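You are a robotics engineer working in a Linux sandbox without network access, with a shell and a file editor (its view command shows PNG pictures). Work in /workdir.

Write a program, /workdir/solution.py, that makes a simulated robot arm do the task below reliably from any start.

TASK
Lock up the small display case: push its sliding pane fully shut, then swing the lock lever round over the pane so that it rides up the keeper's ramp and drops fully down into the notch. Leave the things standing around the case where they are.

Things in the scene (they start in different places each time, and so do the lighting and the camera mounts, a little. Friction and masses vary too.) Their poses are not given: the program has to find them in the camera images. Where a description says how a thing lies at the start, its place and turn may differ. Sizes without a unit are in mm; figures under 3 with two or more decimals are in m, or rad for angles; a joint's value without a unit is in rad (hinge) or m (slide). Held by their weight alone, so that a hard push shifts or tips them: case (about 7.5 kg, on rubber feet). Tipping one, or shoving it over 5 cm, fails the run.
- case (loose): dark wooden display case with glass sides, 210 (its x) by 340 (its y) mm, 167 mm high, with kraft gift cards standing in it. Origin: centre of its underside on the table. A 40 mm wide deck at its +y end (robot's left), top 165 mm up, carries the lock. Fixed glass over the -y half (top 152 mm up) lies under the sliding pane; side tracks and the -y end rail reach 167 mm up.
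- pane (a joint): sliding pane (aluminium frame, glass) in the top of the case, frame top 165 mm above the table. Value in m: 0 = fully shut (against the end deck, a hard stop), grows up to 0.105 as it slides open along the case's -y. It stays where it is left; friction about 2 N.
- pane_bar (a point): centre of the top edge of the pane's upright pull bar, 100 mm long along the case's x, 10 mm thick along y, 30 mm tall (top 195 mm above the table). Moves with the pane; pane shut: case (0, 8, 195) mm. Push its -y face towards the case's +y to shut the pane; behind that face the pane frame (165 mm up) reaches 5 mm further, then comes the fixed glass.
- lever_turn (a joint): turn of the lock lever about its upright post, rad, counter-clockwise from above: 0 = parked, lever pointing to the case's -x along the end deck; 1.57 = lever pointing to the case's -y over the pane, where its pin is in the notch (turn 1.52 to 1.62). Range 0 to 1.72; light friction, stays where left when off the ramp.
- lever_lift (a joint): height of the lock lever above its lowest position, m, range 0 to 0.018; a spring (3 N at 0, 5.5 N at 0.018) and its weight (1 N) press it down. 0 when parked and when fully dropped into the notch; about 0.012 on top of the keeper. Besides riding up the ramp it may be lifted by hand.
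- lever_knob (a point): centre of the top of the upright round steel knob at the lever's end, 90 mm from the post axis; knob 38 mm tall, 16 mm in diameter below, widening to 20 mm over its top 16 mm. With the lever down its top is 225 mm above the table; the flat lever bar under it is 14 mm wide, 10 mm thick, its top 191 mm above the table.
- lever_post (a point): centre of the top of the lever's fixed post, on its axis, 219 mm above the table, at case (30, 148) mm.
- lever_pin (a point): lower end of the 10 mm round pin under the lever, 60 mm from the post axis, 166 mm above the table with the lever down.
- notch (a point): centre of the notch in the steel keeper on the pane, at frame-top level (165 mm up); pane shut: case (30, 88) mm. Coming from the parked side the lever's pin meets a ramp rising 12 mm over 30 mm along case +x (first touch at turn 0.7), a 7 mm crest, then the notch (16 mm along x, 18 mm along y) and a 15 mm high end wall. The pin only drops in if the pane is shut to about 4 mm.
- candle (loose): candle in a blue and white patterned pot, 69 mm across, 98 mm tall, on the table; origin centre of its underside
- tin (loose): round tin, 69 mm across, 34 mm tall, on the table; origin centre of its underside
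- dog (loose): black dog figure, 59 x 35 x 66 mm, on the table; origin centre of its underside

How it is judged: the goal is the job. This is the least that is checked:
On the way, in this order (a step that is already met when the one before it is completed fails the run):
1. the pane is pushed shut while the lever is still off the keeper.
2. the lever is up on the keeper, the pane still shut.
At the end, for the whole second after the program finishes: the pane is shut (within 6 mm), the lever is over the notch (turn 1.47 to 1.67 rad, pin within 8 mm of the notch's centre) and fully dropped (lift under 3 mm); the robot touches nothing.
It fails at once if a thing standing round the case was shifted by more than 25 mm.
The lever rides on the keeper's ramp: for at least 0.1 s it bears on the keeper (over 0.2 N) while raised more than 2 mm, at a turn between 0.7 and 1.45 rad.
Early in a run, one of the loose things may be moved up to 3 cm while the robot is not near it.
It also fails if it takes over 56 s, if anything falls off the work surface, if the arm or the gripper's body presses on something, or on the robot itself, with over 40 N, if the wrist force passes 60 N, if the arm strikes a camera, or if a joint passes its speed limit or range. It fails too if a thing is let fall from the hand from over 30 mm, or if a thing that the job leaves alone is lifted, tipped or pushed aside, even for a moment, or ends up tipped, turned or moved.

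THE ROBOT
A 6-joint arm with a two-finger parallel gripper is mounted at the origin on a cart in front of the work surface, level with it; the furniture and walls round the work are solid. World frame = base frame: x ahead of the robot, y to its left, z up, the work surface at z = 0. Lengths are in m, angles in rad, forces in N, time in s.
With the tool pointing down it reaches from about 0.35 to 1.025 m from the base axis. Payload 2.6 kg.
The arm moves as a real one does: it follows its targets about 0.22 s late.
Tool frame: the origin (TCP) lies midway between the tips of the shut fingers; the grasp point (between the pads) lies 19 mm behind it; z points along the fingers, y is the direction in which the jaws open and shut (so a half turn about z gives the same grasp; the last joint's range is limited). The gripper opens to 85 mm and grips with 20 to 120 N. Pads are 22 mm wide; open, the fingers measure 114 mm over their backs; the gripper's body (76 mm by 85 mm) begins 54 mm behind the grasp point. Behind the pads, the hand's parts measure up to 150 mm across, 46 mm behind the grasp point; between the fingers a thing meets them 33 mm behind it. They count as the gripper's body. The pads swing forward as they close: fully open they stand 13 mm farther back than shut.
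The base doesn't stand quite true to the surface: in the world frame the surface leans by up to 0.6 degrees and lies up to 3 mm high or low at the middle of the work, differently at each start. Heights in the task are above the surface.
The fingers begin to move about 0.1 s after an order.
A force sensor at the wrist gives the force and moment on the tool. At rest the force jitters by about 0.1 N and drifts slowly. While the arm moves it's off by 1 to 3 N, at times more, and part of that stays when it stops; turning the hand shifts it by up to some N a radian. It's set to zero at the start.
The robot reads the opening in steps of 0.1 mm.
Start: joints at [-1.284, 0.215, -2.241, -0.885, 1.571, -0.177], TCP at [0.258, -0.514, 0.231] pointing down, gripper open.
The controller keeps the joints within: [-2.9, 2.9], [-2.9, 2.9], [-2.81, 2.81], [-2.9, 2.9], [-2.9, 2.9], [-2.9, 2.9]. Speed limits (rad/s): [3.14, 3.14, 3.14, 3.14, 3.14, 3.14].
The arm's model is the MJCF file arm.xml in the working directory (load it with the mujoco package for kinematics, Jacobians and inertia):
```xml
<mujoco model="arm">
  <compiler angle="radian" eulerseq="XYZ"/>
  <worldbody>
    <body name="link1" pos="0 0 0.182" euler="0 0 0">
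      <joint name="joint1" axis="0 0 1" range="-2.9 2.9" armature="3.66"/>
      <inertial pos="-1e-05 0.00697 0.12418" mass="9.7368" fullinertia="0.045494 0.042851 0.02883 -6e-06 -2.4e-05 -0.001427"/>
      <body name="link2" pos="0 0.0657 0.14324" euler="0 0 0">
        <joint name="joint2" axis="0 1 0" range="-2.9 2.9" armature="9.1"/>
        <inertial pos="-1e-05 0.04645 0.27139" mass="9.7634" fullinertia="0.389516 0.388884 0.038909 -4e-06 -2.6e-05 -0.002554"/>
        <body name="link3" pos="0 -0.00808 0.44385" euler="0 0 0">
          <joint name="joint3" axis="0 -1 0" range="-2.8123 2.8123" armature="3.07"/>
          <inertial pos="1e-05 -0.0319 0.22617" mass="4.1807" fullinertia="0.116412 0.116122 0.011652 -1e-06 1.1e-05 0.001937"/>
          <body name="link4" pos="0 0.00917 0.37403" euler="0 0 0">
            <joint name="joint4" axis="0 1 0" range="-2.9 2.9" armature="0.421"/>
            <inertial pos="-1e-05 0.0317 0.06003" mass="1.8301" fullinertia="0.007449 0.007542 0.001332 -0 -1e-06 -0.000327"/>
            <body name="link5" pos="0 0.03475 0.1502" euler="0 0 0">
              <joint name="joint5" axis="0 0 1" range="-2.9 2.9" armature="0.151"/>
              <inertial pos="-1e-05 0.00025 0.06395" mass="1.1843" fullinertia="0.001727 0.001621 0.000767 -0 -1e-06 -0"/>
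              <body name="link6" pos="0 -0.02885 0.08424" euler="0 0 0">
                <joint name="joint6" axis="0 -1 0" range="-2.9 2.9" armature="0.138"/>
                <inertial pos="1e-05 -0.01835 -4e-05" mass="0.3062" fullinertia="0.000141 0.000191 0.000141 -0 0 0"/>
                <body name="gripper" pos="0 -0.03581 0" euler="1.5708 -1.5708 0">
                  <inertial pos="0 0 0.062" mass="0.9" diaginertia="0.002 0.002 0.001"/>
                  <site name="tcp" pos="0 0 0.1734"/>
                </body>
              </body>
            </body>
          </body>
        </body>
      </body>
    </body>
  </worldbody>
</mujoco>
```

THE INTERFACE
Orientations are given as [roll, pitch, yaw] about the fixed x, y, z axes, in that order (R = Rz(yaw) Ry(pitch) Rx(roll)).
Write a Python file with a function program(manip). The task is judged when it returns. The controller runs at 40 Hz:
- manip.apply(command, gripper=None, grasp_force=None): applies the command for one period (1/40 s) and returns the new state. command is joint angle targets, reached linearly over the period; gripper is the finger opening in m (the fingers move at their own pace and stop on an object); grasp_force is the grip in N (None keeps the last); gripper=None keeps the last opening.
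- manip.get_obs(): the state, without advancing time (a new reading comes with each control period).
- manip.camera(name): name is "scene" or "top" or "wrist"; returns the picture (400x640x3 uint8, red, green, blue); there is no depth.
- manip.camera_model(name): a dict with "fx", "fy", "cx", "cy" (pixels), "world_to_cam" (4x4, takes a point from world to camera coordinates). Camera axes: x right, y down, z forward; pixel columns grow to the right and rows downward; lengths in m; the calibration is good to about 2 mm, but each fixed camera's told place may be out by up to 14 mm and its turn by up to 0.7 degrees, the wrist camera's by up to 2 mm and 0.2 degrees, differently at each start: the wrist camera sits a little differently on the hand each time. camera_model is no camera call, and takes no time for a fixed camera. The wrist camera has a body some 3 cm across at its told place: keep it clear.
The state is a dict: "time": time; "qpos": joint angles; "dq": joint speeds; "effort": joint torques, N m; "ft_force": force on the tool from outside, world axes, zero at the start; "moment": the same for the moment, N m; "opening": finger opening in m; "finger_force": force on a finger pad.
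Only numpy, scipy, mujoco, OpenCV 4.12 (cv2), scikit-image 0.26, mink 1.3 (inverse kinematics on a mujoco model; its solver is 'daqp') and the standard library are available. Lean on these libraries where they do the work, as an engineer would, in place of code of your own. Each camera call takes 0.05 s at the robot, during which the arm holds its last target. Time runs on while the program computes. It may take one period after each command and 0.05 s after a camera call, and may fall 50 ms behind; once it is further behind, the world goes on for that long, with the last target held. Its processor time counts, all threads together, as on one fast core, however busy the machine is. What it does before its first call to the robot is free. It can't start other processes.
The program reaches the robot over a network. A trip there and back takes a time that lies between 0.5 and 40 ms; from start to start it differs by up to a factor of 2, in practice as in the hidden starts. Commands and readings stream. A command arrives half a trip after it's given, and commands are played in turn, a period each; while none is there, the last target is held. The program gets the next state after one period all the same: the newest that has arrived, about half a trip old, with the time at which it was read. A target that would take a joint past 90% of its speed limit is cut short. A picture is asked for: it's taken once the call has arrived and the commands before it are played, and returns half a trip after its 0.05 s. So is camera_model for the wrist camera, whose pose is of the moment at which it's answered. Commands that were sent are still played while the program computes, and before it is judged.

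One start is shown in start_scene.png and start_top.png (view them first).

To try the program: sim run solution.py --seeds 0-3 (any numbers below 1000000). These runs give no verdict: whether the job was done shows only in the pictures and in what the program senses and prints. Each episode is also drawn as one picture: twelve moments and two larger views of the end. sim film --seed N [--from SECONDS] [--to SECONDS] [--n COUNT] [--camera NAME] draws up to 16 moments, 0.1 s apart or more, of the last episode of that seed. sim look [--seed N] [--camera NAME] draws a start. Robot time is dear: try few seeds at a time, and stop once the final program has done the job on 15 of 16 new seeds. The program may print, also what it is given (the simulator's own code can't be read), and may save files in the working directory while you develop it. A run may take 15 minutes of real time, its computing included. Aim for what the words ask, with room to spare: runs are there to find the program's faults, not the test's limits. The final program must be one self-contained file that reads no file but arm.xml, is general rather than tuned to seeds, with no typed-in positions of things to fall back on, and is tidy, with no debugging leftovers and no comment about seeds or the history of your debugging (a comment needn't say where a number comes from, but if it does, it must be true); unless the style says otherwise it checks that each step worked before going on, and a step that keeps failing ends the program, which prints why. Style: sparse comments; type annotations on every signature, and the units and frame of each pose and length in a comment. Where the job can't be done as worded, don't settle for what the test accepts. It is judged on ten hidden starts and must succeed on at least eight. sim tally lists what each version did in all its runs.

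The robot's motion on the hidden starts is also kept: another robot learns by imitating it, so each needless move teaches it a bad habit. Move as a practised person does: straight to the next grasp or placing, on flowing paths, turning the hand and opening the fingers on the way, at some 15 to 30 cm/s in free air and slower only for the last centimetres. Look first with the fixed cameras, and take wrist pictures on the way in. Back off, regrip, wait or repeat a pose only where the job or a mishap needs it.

View /workdir/start_scene.png

View /workdir/start_top.png

```bash
cd /workdir; ls -la; sim --help; sim run --help; sim look --help; sim film --help; nproc
```

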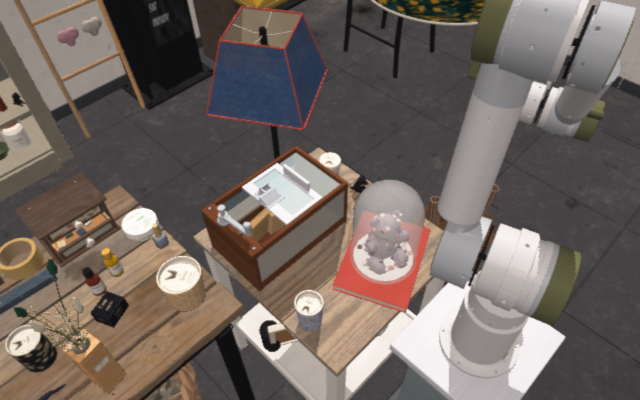

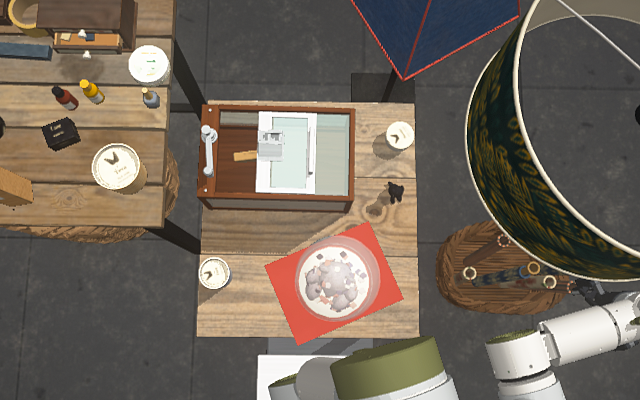

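```text
total 720
drwxr-xr-x  3 agent agent   4096 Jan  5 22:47 .
drwxr-xr-x 23 root  root    4096 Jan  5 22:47 ..
-rw-r--r--  1 agent agent   2092 Jan  1  1970 arm.xml
drwxr-xr-x  2 agent agent   4096 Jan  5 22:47 pics
-rw-r--r--  1 agent agent 350502 Jan  1  1970 start_scene.png
-rw-r--r--  1 agent agent 367901 Jan  1  1970 start_top.png
usage: sim [-h] {run,look,film,tally} ...

positional arguments:
  {run,look,film,tally}

options:
  -h, --help            show this help message and exit
usage: sim run [-h] [--seeds SEEDS] [--film] program

positional arguments:
  program

options:
  -h, --help     show this help message and exit
  --seeds SEEDS
  --film
usage: sim look [-h] [--seed SEED] [--camera CAMERA]

options:
  -h, --help       show this help message and exit
  --seed SEED
  --camera CAMERA
usage: sim film [-h] [--seed SEED] [--from START] [--to STOP] [--n N]
                [--camera CAMERA]

options:
  -h, --help       show this help message and exit
  --seed SEED
  --from START
  --to STOP
  --n N
  --camera CAMERA
4
```

```bash
cd /workdir; for s in 1 2 3; do sim look --seed $s; done; sim look --seed 1 --camera wrist; ls pics
mkdir -p dev; cat > dev/grab.py <<'E'
import numpy as np, cv2, pickle, time
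def program(manip):
    d={}
    for n in ("scene","top","wrist"):
        d[n]=(manip.camera(n),manip.camera_model(n))
        m=d[n][1]; print(n,{k:v for k,v in m.items() if k!='world_to_cam'}); print(np.linalg.inv(np.array(m['world_to_cam'])).round(4))
    d['obs']=manip.get_obs(); print(d['obs'])
    pickle.dump(d,open(f"dev/start_{int(time.time()*1000)}.pkl","wb"))
E
sim run dev/grab.py --seeds 0-1; ls dev
```

```text
picture: /workdir/pics/look_1.png
picture: /workdir/pics/look_2.png
picture: /workdir/pics/look_3.png
picture: /workdir/pics/look_4.png
look_1.png
look_2.png
look_3.png
look_4.png
seed 0: ran (1.5 s)
  peaks (forces smoothed over 0.04 s; joint_speed as a share of its limit): {'wrist_N': 0.06, 'joint_speed': 0.0}
  printed:
    scene {'fx': 504.9705176744212, 'fy': 504.9705176744212, 'cx': 318.1779957563088, 'cy': 203.64569520448788}
    [[-0.7365 -0.511   0.4432 -0.1102]
     [-0.6761  0.5775 -0.4577  0.6317]
     [-0.022  -0.6367 -0.7708  1.161 ]
     [ 0.      0.      0.      1.    ]]
    top {'fx': 606.8729089743466, 'fy': 606.8729089743466, 'cx': 316.3316795105113, 'cy': 204.17239545905352}
    [[-0.0031 -0.9821  0.1883  0.2687]
     [-1.      0.0038  0.0031  0.0561]
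     [-0.0038 -0.1883 -0.9821  1.4455]
     [ 0.      0.      0.      1.    ]]
    wrist {'fx': 314.10124142037813, 'fy': 314.10124142037813, 'cx': 315.54974934125, 'cy': 204.34003209326653}
    [[-0.8936 -0.4296 -0.1303  0.2751]
     [-0.4489  0.8539  0.2632 -0.5862]
     [-0.0018  0.2937 -0.9559  0.3738]
     [ 0.      0.      0.      1.    ]]
    {'time': 0.1917, 'qpos': array([-1.2834654 ,  0.21500466, -2.24095957, -0.88053405,  1.57079572,
           -0.17749889]), 'dq': array([-9.34902185e-04, -8.78410776e-04,  2.86834926e-04, -4.73799196e-04,
            5.03420165e-05, -1.38596265e-03]), 'effort': array([-3.75854415e-01, -5.69349927e+01,  3.14410847e+01, -6.58257737e+00,
           -4.99646505e-04,  5.89175219e-03]), 'ft_force': array([0.02118124, 0.01451521, 0.05303393]), 'moment': array([ 0.00126436,  0.00170558, -0.00317998]), 'finger_force': 0.0, 'opening': 0.085407}
seed 1: ran (1.49 s)
  peaks (forces smoothed over 0.04 s; joint_speed as a share of its limit): {'wrist_N': 0.06, 'joint_speed': 0.0}
  printed:
    scene {'fx': 504.9705176744212, 'fy': 504.9705176744212, 'cx': 318.1779957563088, 'cy': 203.64569520448788}
    [[-0.6984 -0.548   0.4604 -0.0812]
     [-0.7157  0.5359 -0.4478  0.6595]
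     [-0.0014 -0.6422 -0.7665  1.1543]
     [ 0.      0.      0.      1.    ]]
    top {'fx': 606.8729089743466, 'fy': 606.8729089743466, 'cx': 316.3316795105113, 'cy': 204.17239545905352}
    [[-1.8800e-02 -9.8740e-01  1.5690e-01  2.7020e-01]
     [-9.9980e-01  1.8700e-02 -2.0000e-03  5.7300e-02]
     [-1.0000e-03 -1.5690e-01 -9.8760e-01  1.4337e+00]
     [ 0.0000e+00  0.0000e+00  0.0000e+00  1.0000e+00]]
    wrist {'fx': 314.10124142037813, 'fy': 314.10124142037813, 'cx': 315.54974934125, 'cy': 204.34003209326653}
    [[-0.8936 -0.4295 -0.1303  0.2751]
     [-0.4488  0.854   0.2632 -0.5863]
     [-0.0017  0.2937 -0.9559  0.3738]
     [ 0.      0.      0.      1.    ]]
    {'time': 0.1917, 'qpos': array([-1.28357208,  0.21500747, -2.24096233, -0.88053551,  1.57077221,
           -0.1774986 ]), 'dq': array([-0.00080707, -0.00042533, -0.0006036 , -0.00022725, -0.00015162,
           -0.0006596 ]), 'effort': array([ 2.67456177e-01, -5.70895103e+01,  3.13655928e+01, -6.57563554e+00,
            2.27087602e-02,  4.45948787e-03]), 'ft_force': array([-0.01993389, -0.00390768, -0.13626979]), 'moment': array([-0.00945772, -0.00431867,  0.00567822]), 'finger_force': 0.0, 'opening': 0.085407}
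2 run
grab.py
start_1799213959362.pkl
start_1799213960566.pkl
```

```bash
cd /workdir; python -c "
import cv2,glob
for f in sorted(glob.glob('pics/*')): print(f,cv2.imread(f).shape)"
```

View /workdir/pics/look_1.png

View /workdir/pics/look_4.png

```text
pics/look_1.png (400, 640, 3)
pics/look_2.png (400, 640, 3)
pics/look_3.png (400, 640, 3)
pics/look_4.png (400, 640, 3)
```

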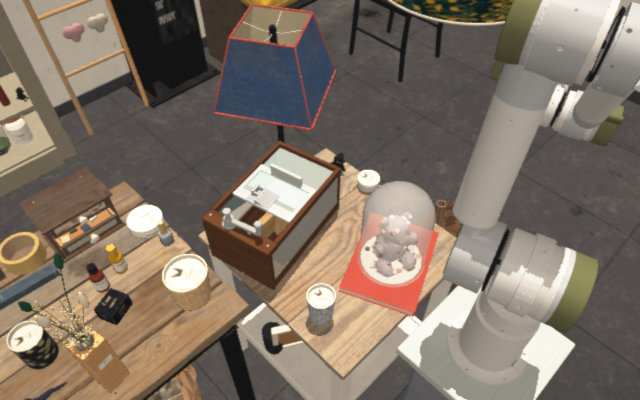

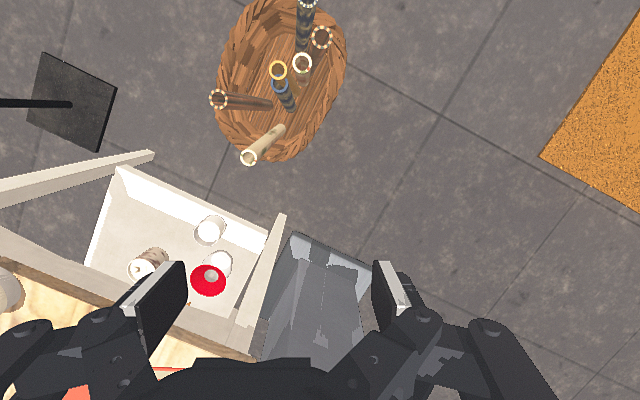

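```bash
cd /workdir; for s in 0 1 2 3 4 5 6 7 8 9 10 11; do for c in top scene; do f=$(sim look --seed $s --camera $c | awk '{print $2}'); cp $f dev/look_${c}_$s.png; done; done
python -c "
import cv2,numpy as np
for c,(x0,x1,y0,y1) in dict(top=(160,460,60,360),scene=(170,470,90,390)).items():
  im=[cv2.resize(cv2.imread(f'dev/look_{c}_{s}.png')[y0:y1,x0:x1],None,fx=1.5,fy=1.5,interpolation=cv2.INTER_CUBIC) for s in range(12)]
  cv2.imwrite(f'dev/m_{c}.png',np.vstack([np.hstack(im[i*4:i*4+4]) for i in range(3)]))
a=cv2.resize(cv2.imread('start_top.png')[85:225,180:380],None,fx=5,fy=5,interpolation=cv2.INTER_CUBIC)
b=cv2.resize(cv2.imread('start_scene.png')[140:300,180:380],None,fx=5,fy=5,interpolation=cv2.INTER_CUBIC)
cv2.imwrite('dev/z.png',np.vstack([a,b]))
"; sim tally
```

View /workdir/dev/m_top.png

View /workdir/dev/m_scene.png

View /workdir/dev/z.png

```text
version 1, dev/grab.py: 2 runs, on seeds 0-1; peak wrist force 0 N, highest fall 0 mm, largest shift of a thing to be left alone 0 mm
The program as it stands hasn't run.
```

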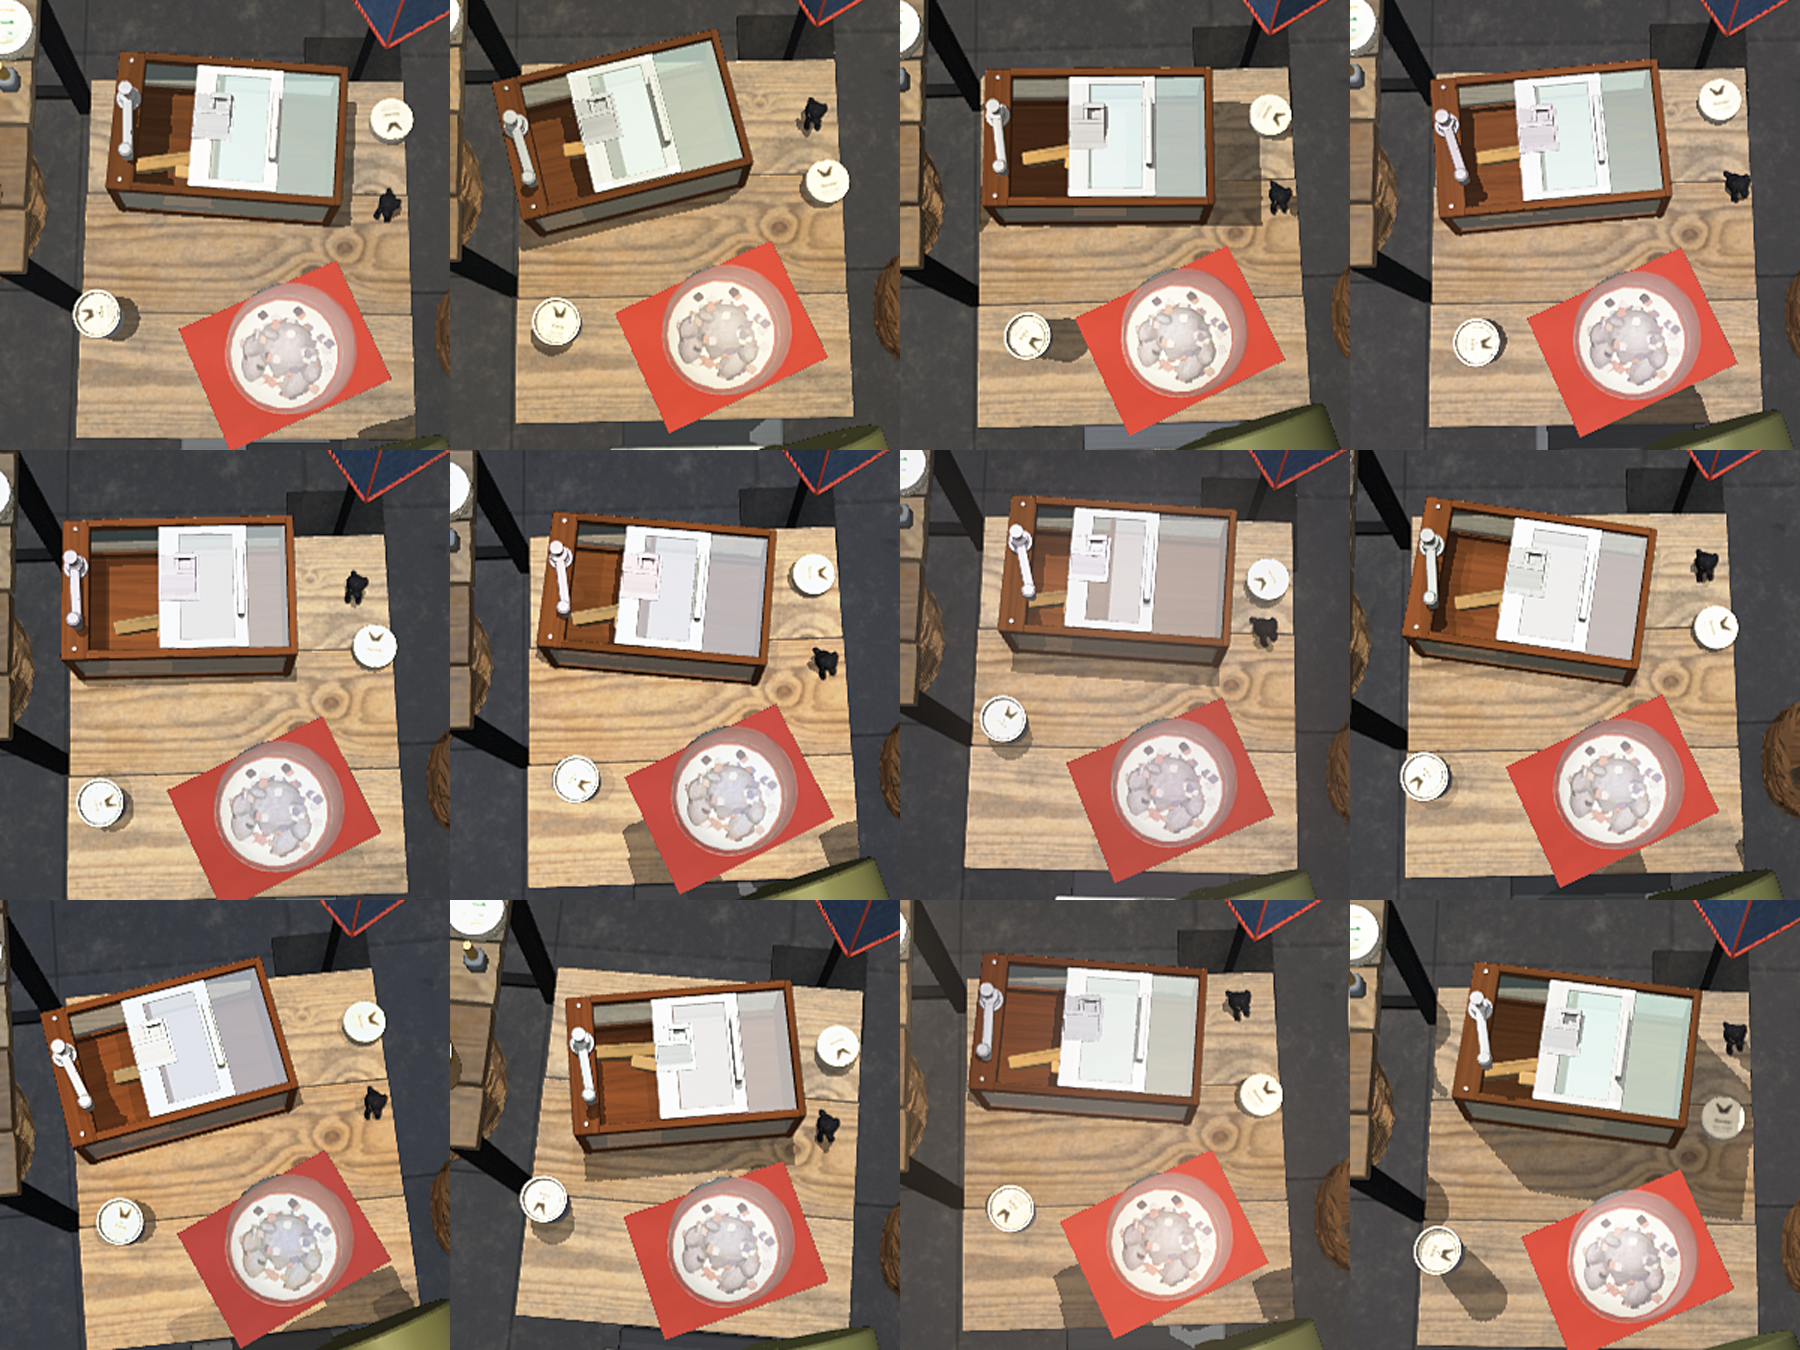

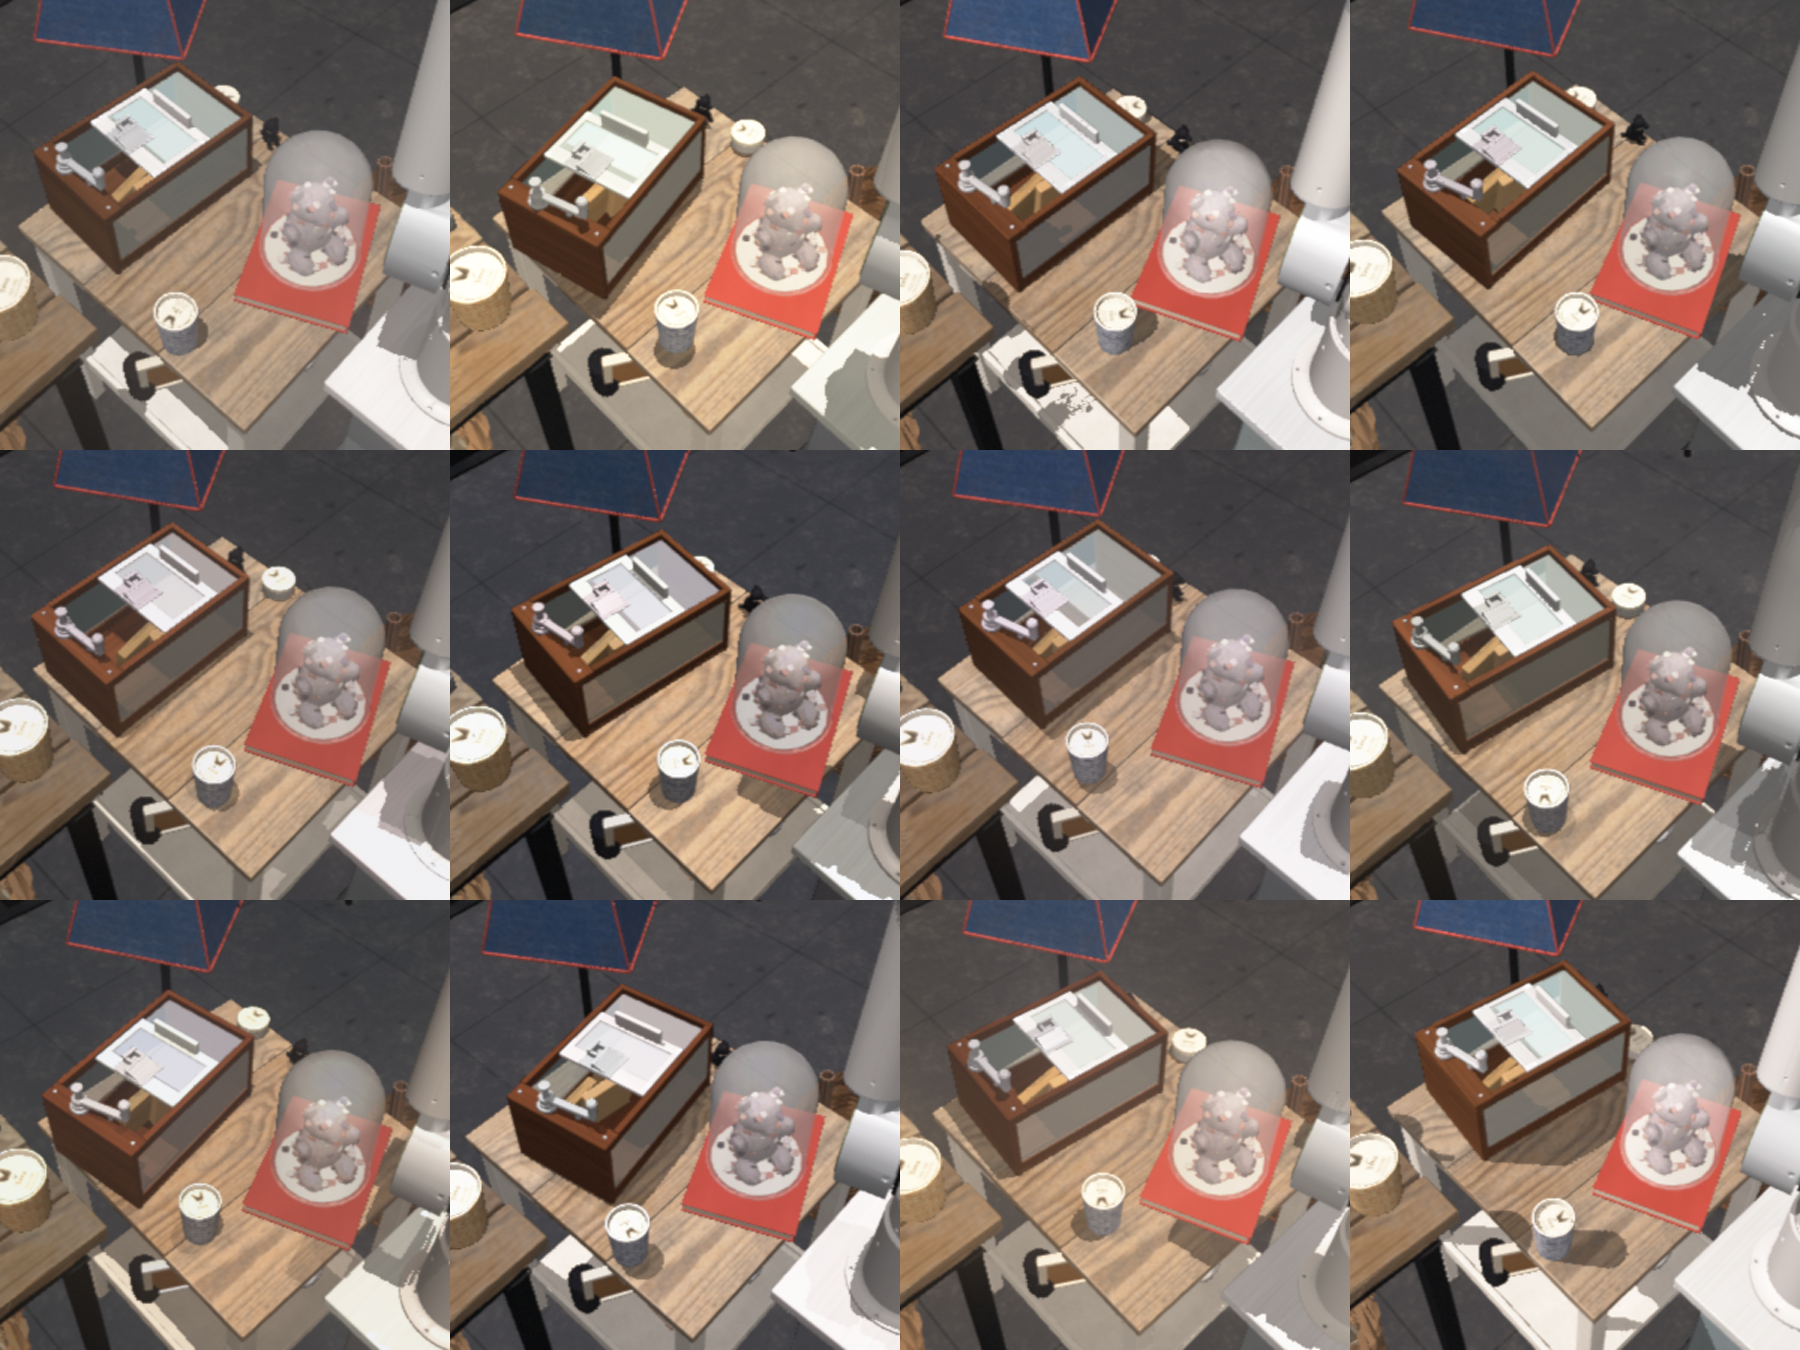

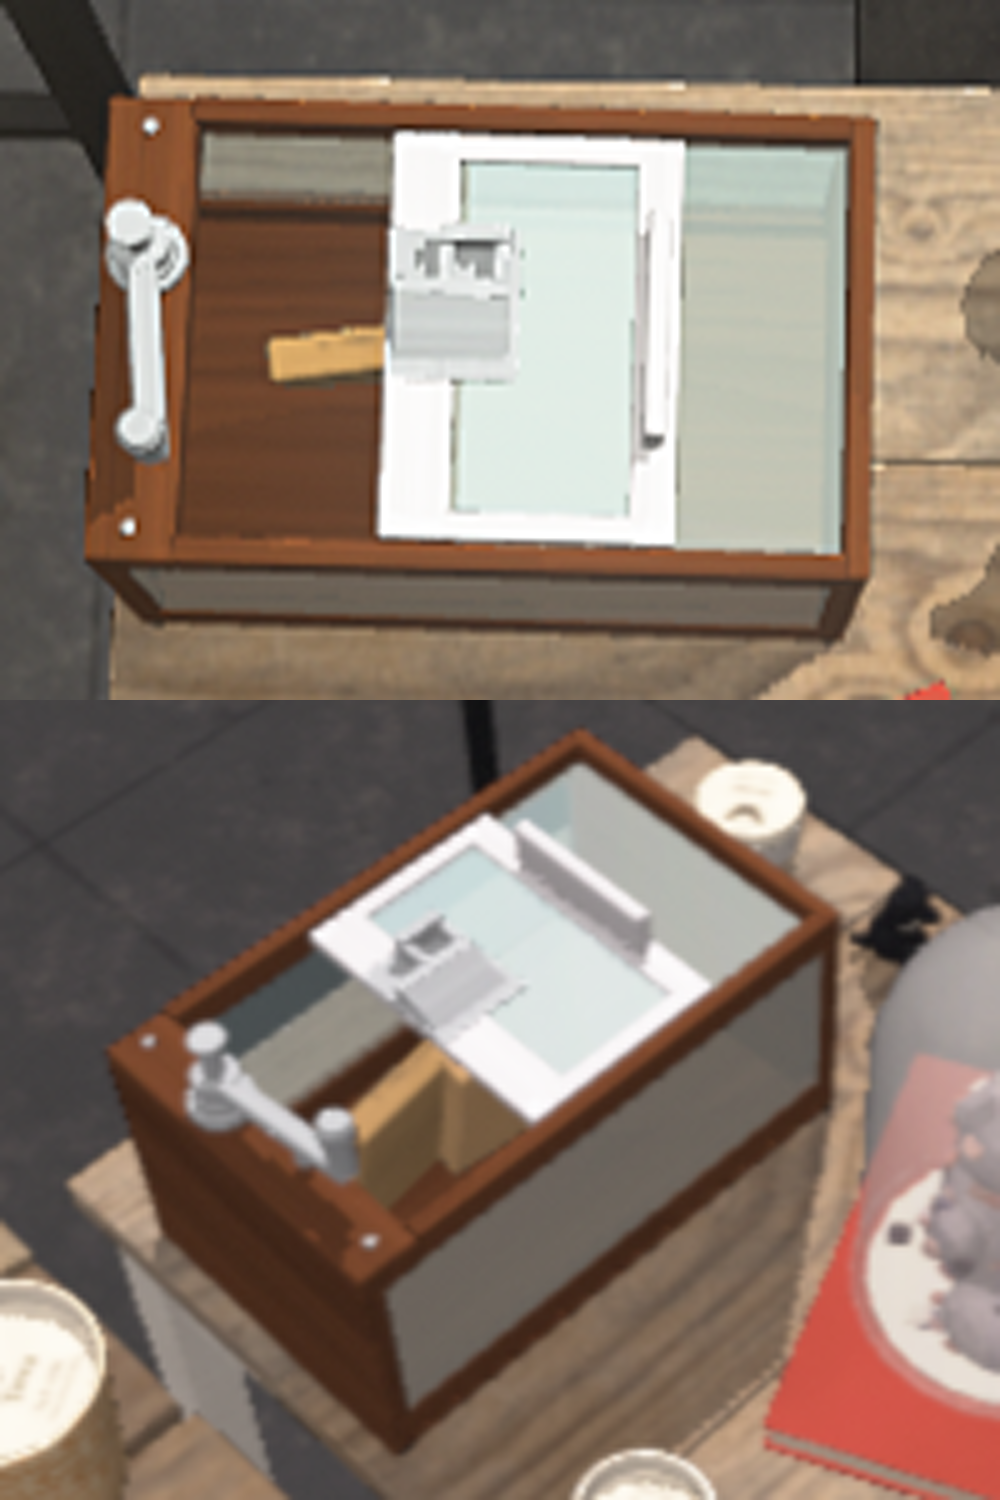

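```bash
cd /workdir; cat > dev/a.py <<'E'
import pickle,glob,numpy as np,cv2
d=pickle.load(open(sorted(glob.glob('dev/start_*.pkl'))[0],'rb'))
ims=[cv2.resize(d[n][0][...,::-1],None,fx=2,fy=2,interpolation=cv2.INTER_CUBIC) for n in('top','scene')]
cv2.imwrite('dev/z.png',np.vstack(ims))
E
python dev/a.py
```

View /workdir/dev/z.png

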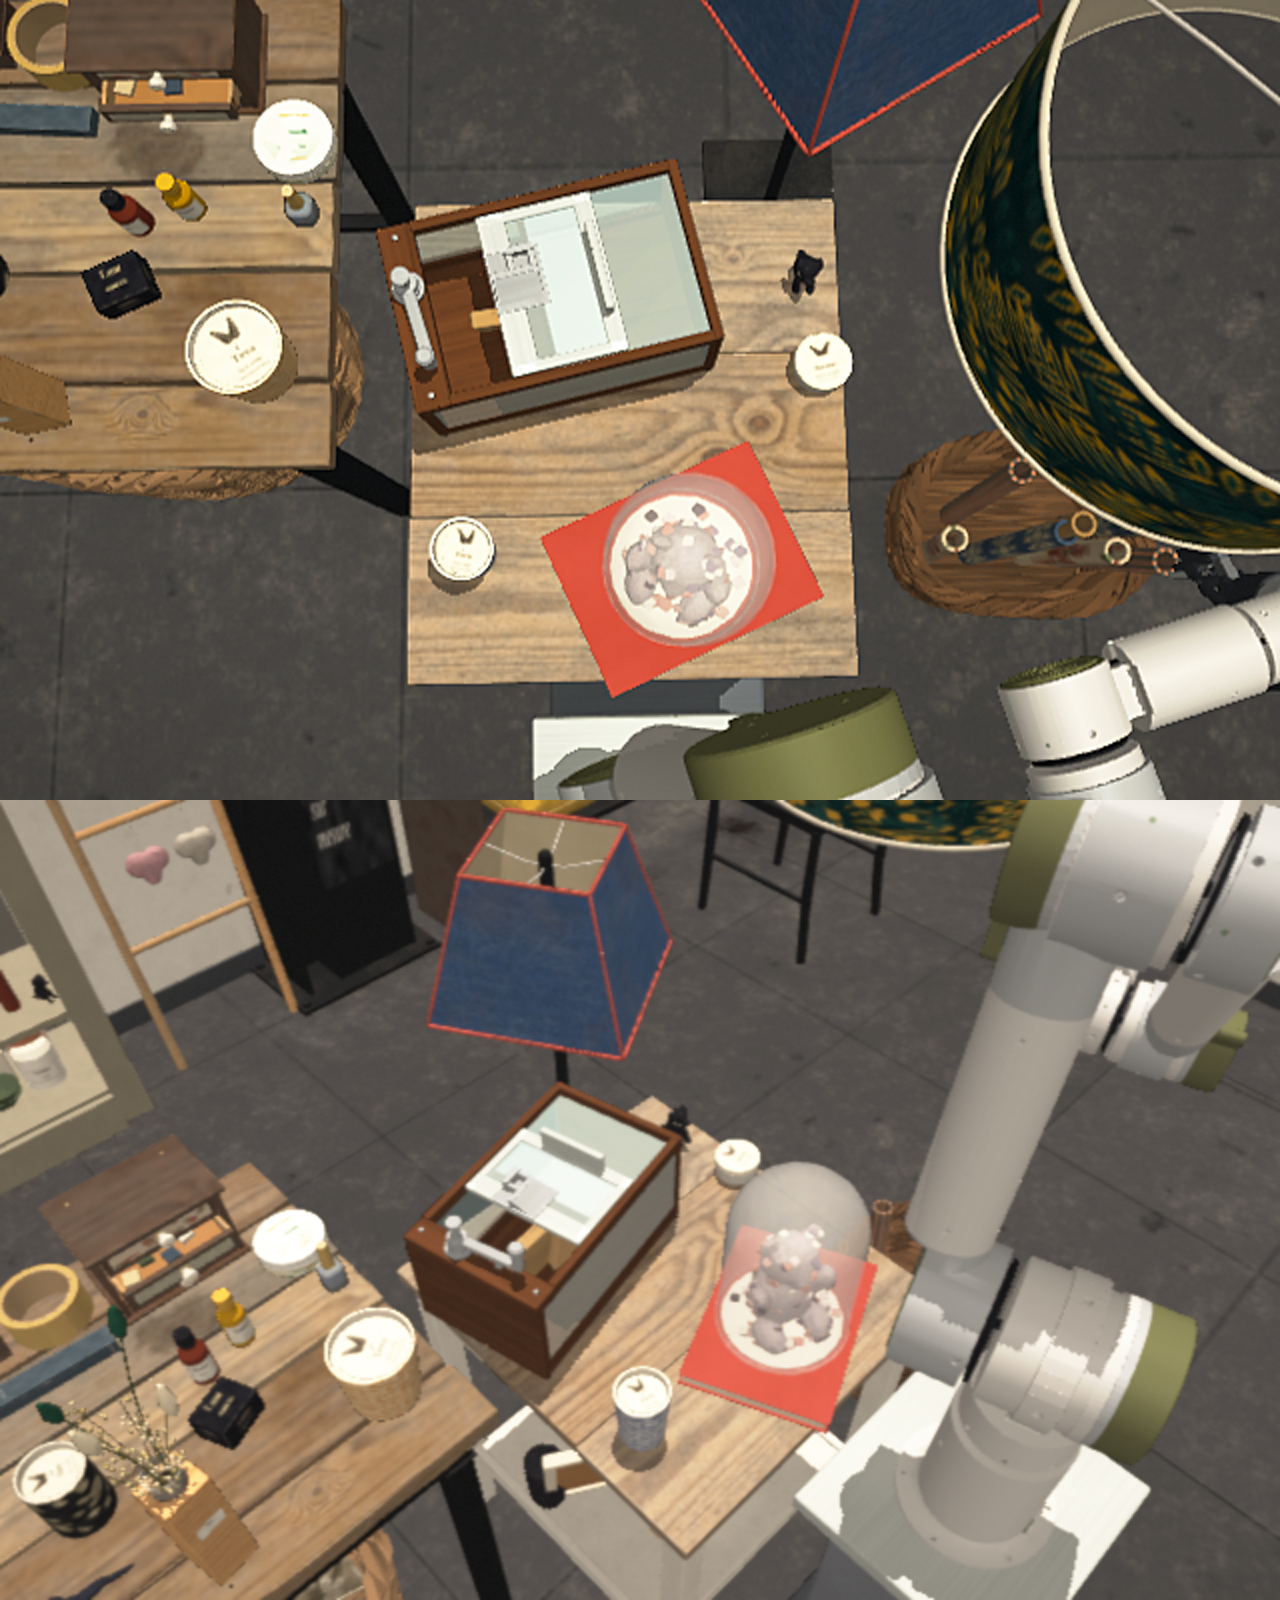

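```bash
cd /workdir; cat > dev/a.py <<'E'
import pickle,glob,numpy as np,cv2,mujoco
np.set_printoptions(precision=4,suppress=True)
d=pickle.load(open(sorted(glob.glob('dev/start_*.pkl'))[0],'rb'))
def ray(n,u,v):
    m=d[n][1];T=np.linalg.inv(np.array(m['world_to_cam']))
    if n=='scene':v-=800
    r=T[:3,:3]@[(u/2-m['cx'])/m['fx'],(v/2-m['cy'])/m['fy'],1];return T[:3,3],r/np.linalg.norm(r)
def tri(a,b):
    (o,r),(p,s)=ray('top',*a),ray('scene',*b)
    t=np.linalg.lstsq(np.c_[r,-s],p-o,rcond=None)[0];return o+t[0]*r,p+t[1]*s
def pl(n,u,v,z):
    o,r=ray(n,u,v);return o+r*(z-o[2])/r[2]
print('lamp',tri((810,153),(624,1057)),tri((1040,15),(671,940)))
print('post',tri((401,277),(453,1224)),'knob',tri((424,356),(516,1249)))
print('bear',tri((690,560),(795,1245)))
c=pl('top',683,566,.03);print('dome',c)
for z in(.2,.25,.3):print(pl('scene',803,1163,z))
for z in(.6,.7,.8,.9):print('green',pl('scene',940,848,z),pl('scene',800,805,z),pl('top',942,260,z),pl('top',1030,460,z),pl('top',1230,552,z))
m=mujoco.MjModel.from_xml_path('arm.xml');D=mujoco.MjData(m);D.qpos[:]=d['obs']['qpos'];mujoco.mj_kinematics(m,D)
print(D.xpos);T=np.eye(4);T[:3,:3]=D.site_xmat[0].reshape(3,3);T[:3,3]=D.site_xpos[0];print(T)
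print(np.linalg.inv(T)@np.linalg.inv(d['wrist'][1]['world_to_cam']))
E
python dev/a.py
```

```text
lamp (array([ 0.7738, -0.1542,  0.1052]), array([ 0.7786, -0.1508,  0.1064])) (array([ 0.942 , -0.4332,  0.096 ]), array([ 0.9488, -0.4284,  0.0976]))
post (array([0.602 , 0.2891, 0.2293]), array([0.606 , 0.2923, 0.2309])) knob (array([0.5176, 0.2636, 0.2369]), array([0.521 , 0.2661, 0.238 ]))
bear (array([ 0.3103, -0.0003,  0.1962]), array([0.319 , 0.0049, 0.1962]))
dome [0.309  0.0002 0.03  ]
[ 0.3959 -0.1021  0.2   ]
[ 0.3709 -0.0622  0.25  ]
[ 0.3459 -0.0223  0.3   ]
green [ 0.3773 -0.2193  0.6   ] [ 0.5324 -0.1838  0.6   ] [ 0.505  -0.1657  0.6   ] [ 0.3614 -0.2181  0.6   ] [ 0.2957 -0.3501  0.6   ]
green [ 0.2946 -0.0608  0.7   ] [ 0.4217 -0.0317  0.7   ] [ 0.4769 -0.139   0.7   ] [ 0.3504 -0.1851  0.7   ] [ 0.2927 -0.3012  0.7   ]
green [0.2119 0.0977 0.8   ] [0.311  0.1205 0.8   ] [ 0.4487 -0.1122  0.8   ] [ 0.3395 -0.152   0.8   ] [ 0.2896 -0.2523  0.8   ]
green [0.1292 0.2563 0.9   ] [0.2003 0.2726 0.9   ] [ 0.4205 -0.0855  0.9   ] [ 0.3286 -0.119   0.9   ] [ 0.2866 -0.2035  0.9   ]
[[ 0.      0.      0.    ]
 [ 0.      0.      0.182 ]
 [ 0.063   0.0186  0.3252]
 [ 0.0821 -0.0745  0.7589]
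 [ 0.158  -0.299   0.4694]
 [ 0.2338 -0.4332  0.4687]
 [ 0.2577 -0.5139  0.4394]
 [ 0.2576 -0.5137  0.4036]]
[[ 0.4482 -0.8939 -0.0013  0.2574]
 [-0.8939 -0.4482  0.0044 -0.5129]
 [-0.0046 -0.0008 -1.      0.2302]
 [ 0.      0.      0.      1.    ]]
[[ 0.0007 -0.9572 -0.2893  0.0728]
 [ 1.      0.001  -0.0007  0.0169]
 [ 0.0009 -0.2893  0.9572 -0.144 ]
 [ 0.      0.      0.      1.    ]]
```

```bash
cd /workdir; cat > dev/base.py <<'E'
import numpy as np, cv2, mujoco, mink
from scipy.spatial.transform import Rotation as Rot
cv2.setNumThreads(1)
M=mujoco.MjModel.from_xml_path('arm.xml'); cfg=mink.Configuration(M); D=mujoco.MjData(M)
task=mink.FrameTask('tcp','site',1,1)
def fk(q):
    D.qpos[:]=q;mujoco.mj_kinematics(M,D);T=np.eye(4);T[:3,:3]=D.site_xmat[0].reshape(3,3);T[:3,3]=D.site_xpos[0];return T
def ik(p):
    task.set_target(mink.SE3.from_rotation_and_translation(mink.SO3.from_rpy_radians(np.pi,0,p[3]),np.array(p[:3])))
    for _ in range(2): cfg.integrate_inplace(mink.solve_ik(cfg,[task],1,'daqp',1e-8),1)
    return cfg.q.copy()
def K(m): return np.array([[m['fx'],0,m['cx']],[0,m['fy'],m['cy']],[0,0,1]])
def ortho(img,P,x0,y0,nx,ny,res,z):
    H=P@np.array([[0,res,x0],[res,0,y0],[0,0,z],[0,0,1.]])
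    return cv2.warpPerspective(img,H,(ny,nx),flags=cv2.INTER_LINEAR|cv2.WARP_INVERSE_MAP)
def feats(o):
    h,s,v=cv2.split(cv2.cvtColor(o,cv2.COLOR_RGB2HSV))
    return np.dstack([(h>=5)&(h<=13)&(s>115)&(v>35),(s<55)&(v>135)]).astype(np.float32)
def coarse(img,m):
    P=K(m)@np.array(m['world_to_cam'])[:3];res=.005
    f=feats(ortho(img,P,.15,-.5,180,220,res,.166));best=(-9,)
    g=np.arange(-44,45)*res;X,Y=np.meshgrid(g,g,indexing='ij')
    for a in np.arange(-.6,.61,.04):
        x=np.cos(a)*X+np.sin(a)*Y;y=-np.sin(a)*X+np.cos(a)*Y
        box=(abs(x)<.105)&(abs(y)<.17);hole=(abs(x)<.093)&(y>-.158)&(y<.13);w=box&~hole;p=hole&(y<.025)
        r=cv2.matchTemplate(f,np.dstack([w/w.sum(),p/p.sum()]).astype(np.float32),cv2.TM_CCORR)
        _,s,_,(j,i)=cv2.minMaxLoc(r)
        if s>best[0]:best=(s,.15+(i+44)*res,-.5+(j+44)*res,a)
    return best
E
cat > dev/survey_tail.py <<'E'
import pickle,time
def program(manip):
    log=[];pics=[];o=manip.get_obs();cfg.update(o['qpos'])
    top=(manip.camera('top'),manip.camera_model('top'));wm=manip.camera_model('wrist');q0=manip.get_obs()['qpos']
    s,cx,cy,a=coarse(*top);print(s,cx,cy,a)
    T=fk(o['qpos']);cur=np.r_[T[:3,3],np.arctan2(T[1,0],T[0,0])]
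    def W(x,y,z,t=0):return np.array([cx+np.cos(a)*x-np.sin(a)*y,cy+np.sin(a)*x+np.cos(a)*y,z,a+t])
    def step(p,g=None):
        q=ik(p);o=manip.apply(q,gripper=g);log.append((p.copy(),q,o))
    def pic():
        t0=manip.get_obs();im=manip.camera('wrist');t1=manip.get_obs();pics.append((im,t0,t1,len(log)))
    def go(p,T,g=None,mid=None,at=()):
        nonlocal cur
        n=int(T*40);c=(cur+p)/2 if mid is None else mid
        for i in range(1,n+1):
            u=i/n;u=u*u*(3-2*u);step((1-u)**2*cur+2*u*(1-u)*c+u*u*p,g)
            if i in at:pic()
        cur=p
        for i in range(22):step(p)
        pic()
    p=W(0,-.13,.24);mid=(cur+p)/2;mid[0]+=.1
    go(p,3,0.,mid,(80,90,100,110))
    go(W(0,0,.245),1,None,None,(24,))
    go(W(-.06,.14,.26),1.1,.036)
    go(W(.03,.058,.26,1.57),1.5)
    pickle.dump(dict(top=top,wm=wm,q0=q0,log=log,pics=pics,c=(cx,cy,a)),open(f"dev/sur_{int(cx*1000)}_{int(cy*1000)}.pkl","wb"))
E
cat dev/base.py dev/survey_tail.py > dev/survey.py
python -c "
import sys;sys.path.insert(0,'dev')
from base import *
import pickle,glob,time
for f in sorted(glob.glob('dev/start_*.pkl')):
  d=pickle.load(open(f,'rb'));t=time.time();print(coarse(*d['top']),time.time()-t)
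" && sim run dev/survey.py --seeds 0
```

```text
(1.7105804681777954, 0.61, 0.14500000000000002, np.float64(0.24000000000000077)) 0.13652896881103516
(1.7451560497283936, 0.645, 0.07000000000000006, np.float64(-0.07999999999999952)) 0.13063430786132812
seed 0: ran (10.82 s, 0.07 s of it while the program computed)
  peaks (forces smoothed over 0.04 s; joint_speed as a share of its limit): {'wrist_N': 1.26, 'joint_speed': 0.53}
  printed:
    1.7465605735778809 0.645 0.07000000000000006 -0.07999999999999952
seed 0 drawn, picture: /workdir/pics/film_3_0.png
1 run
```

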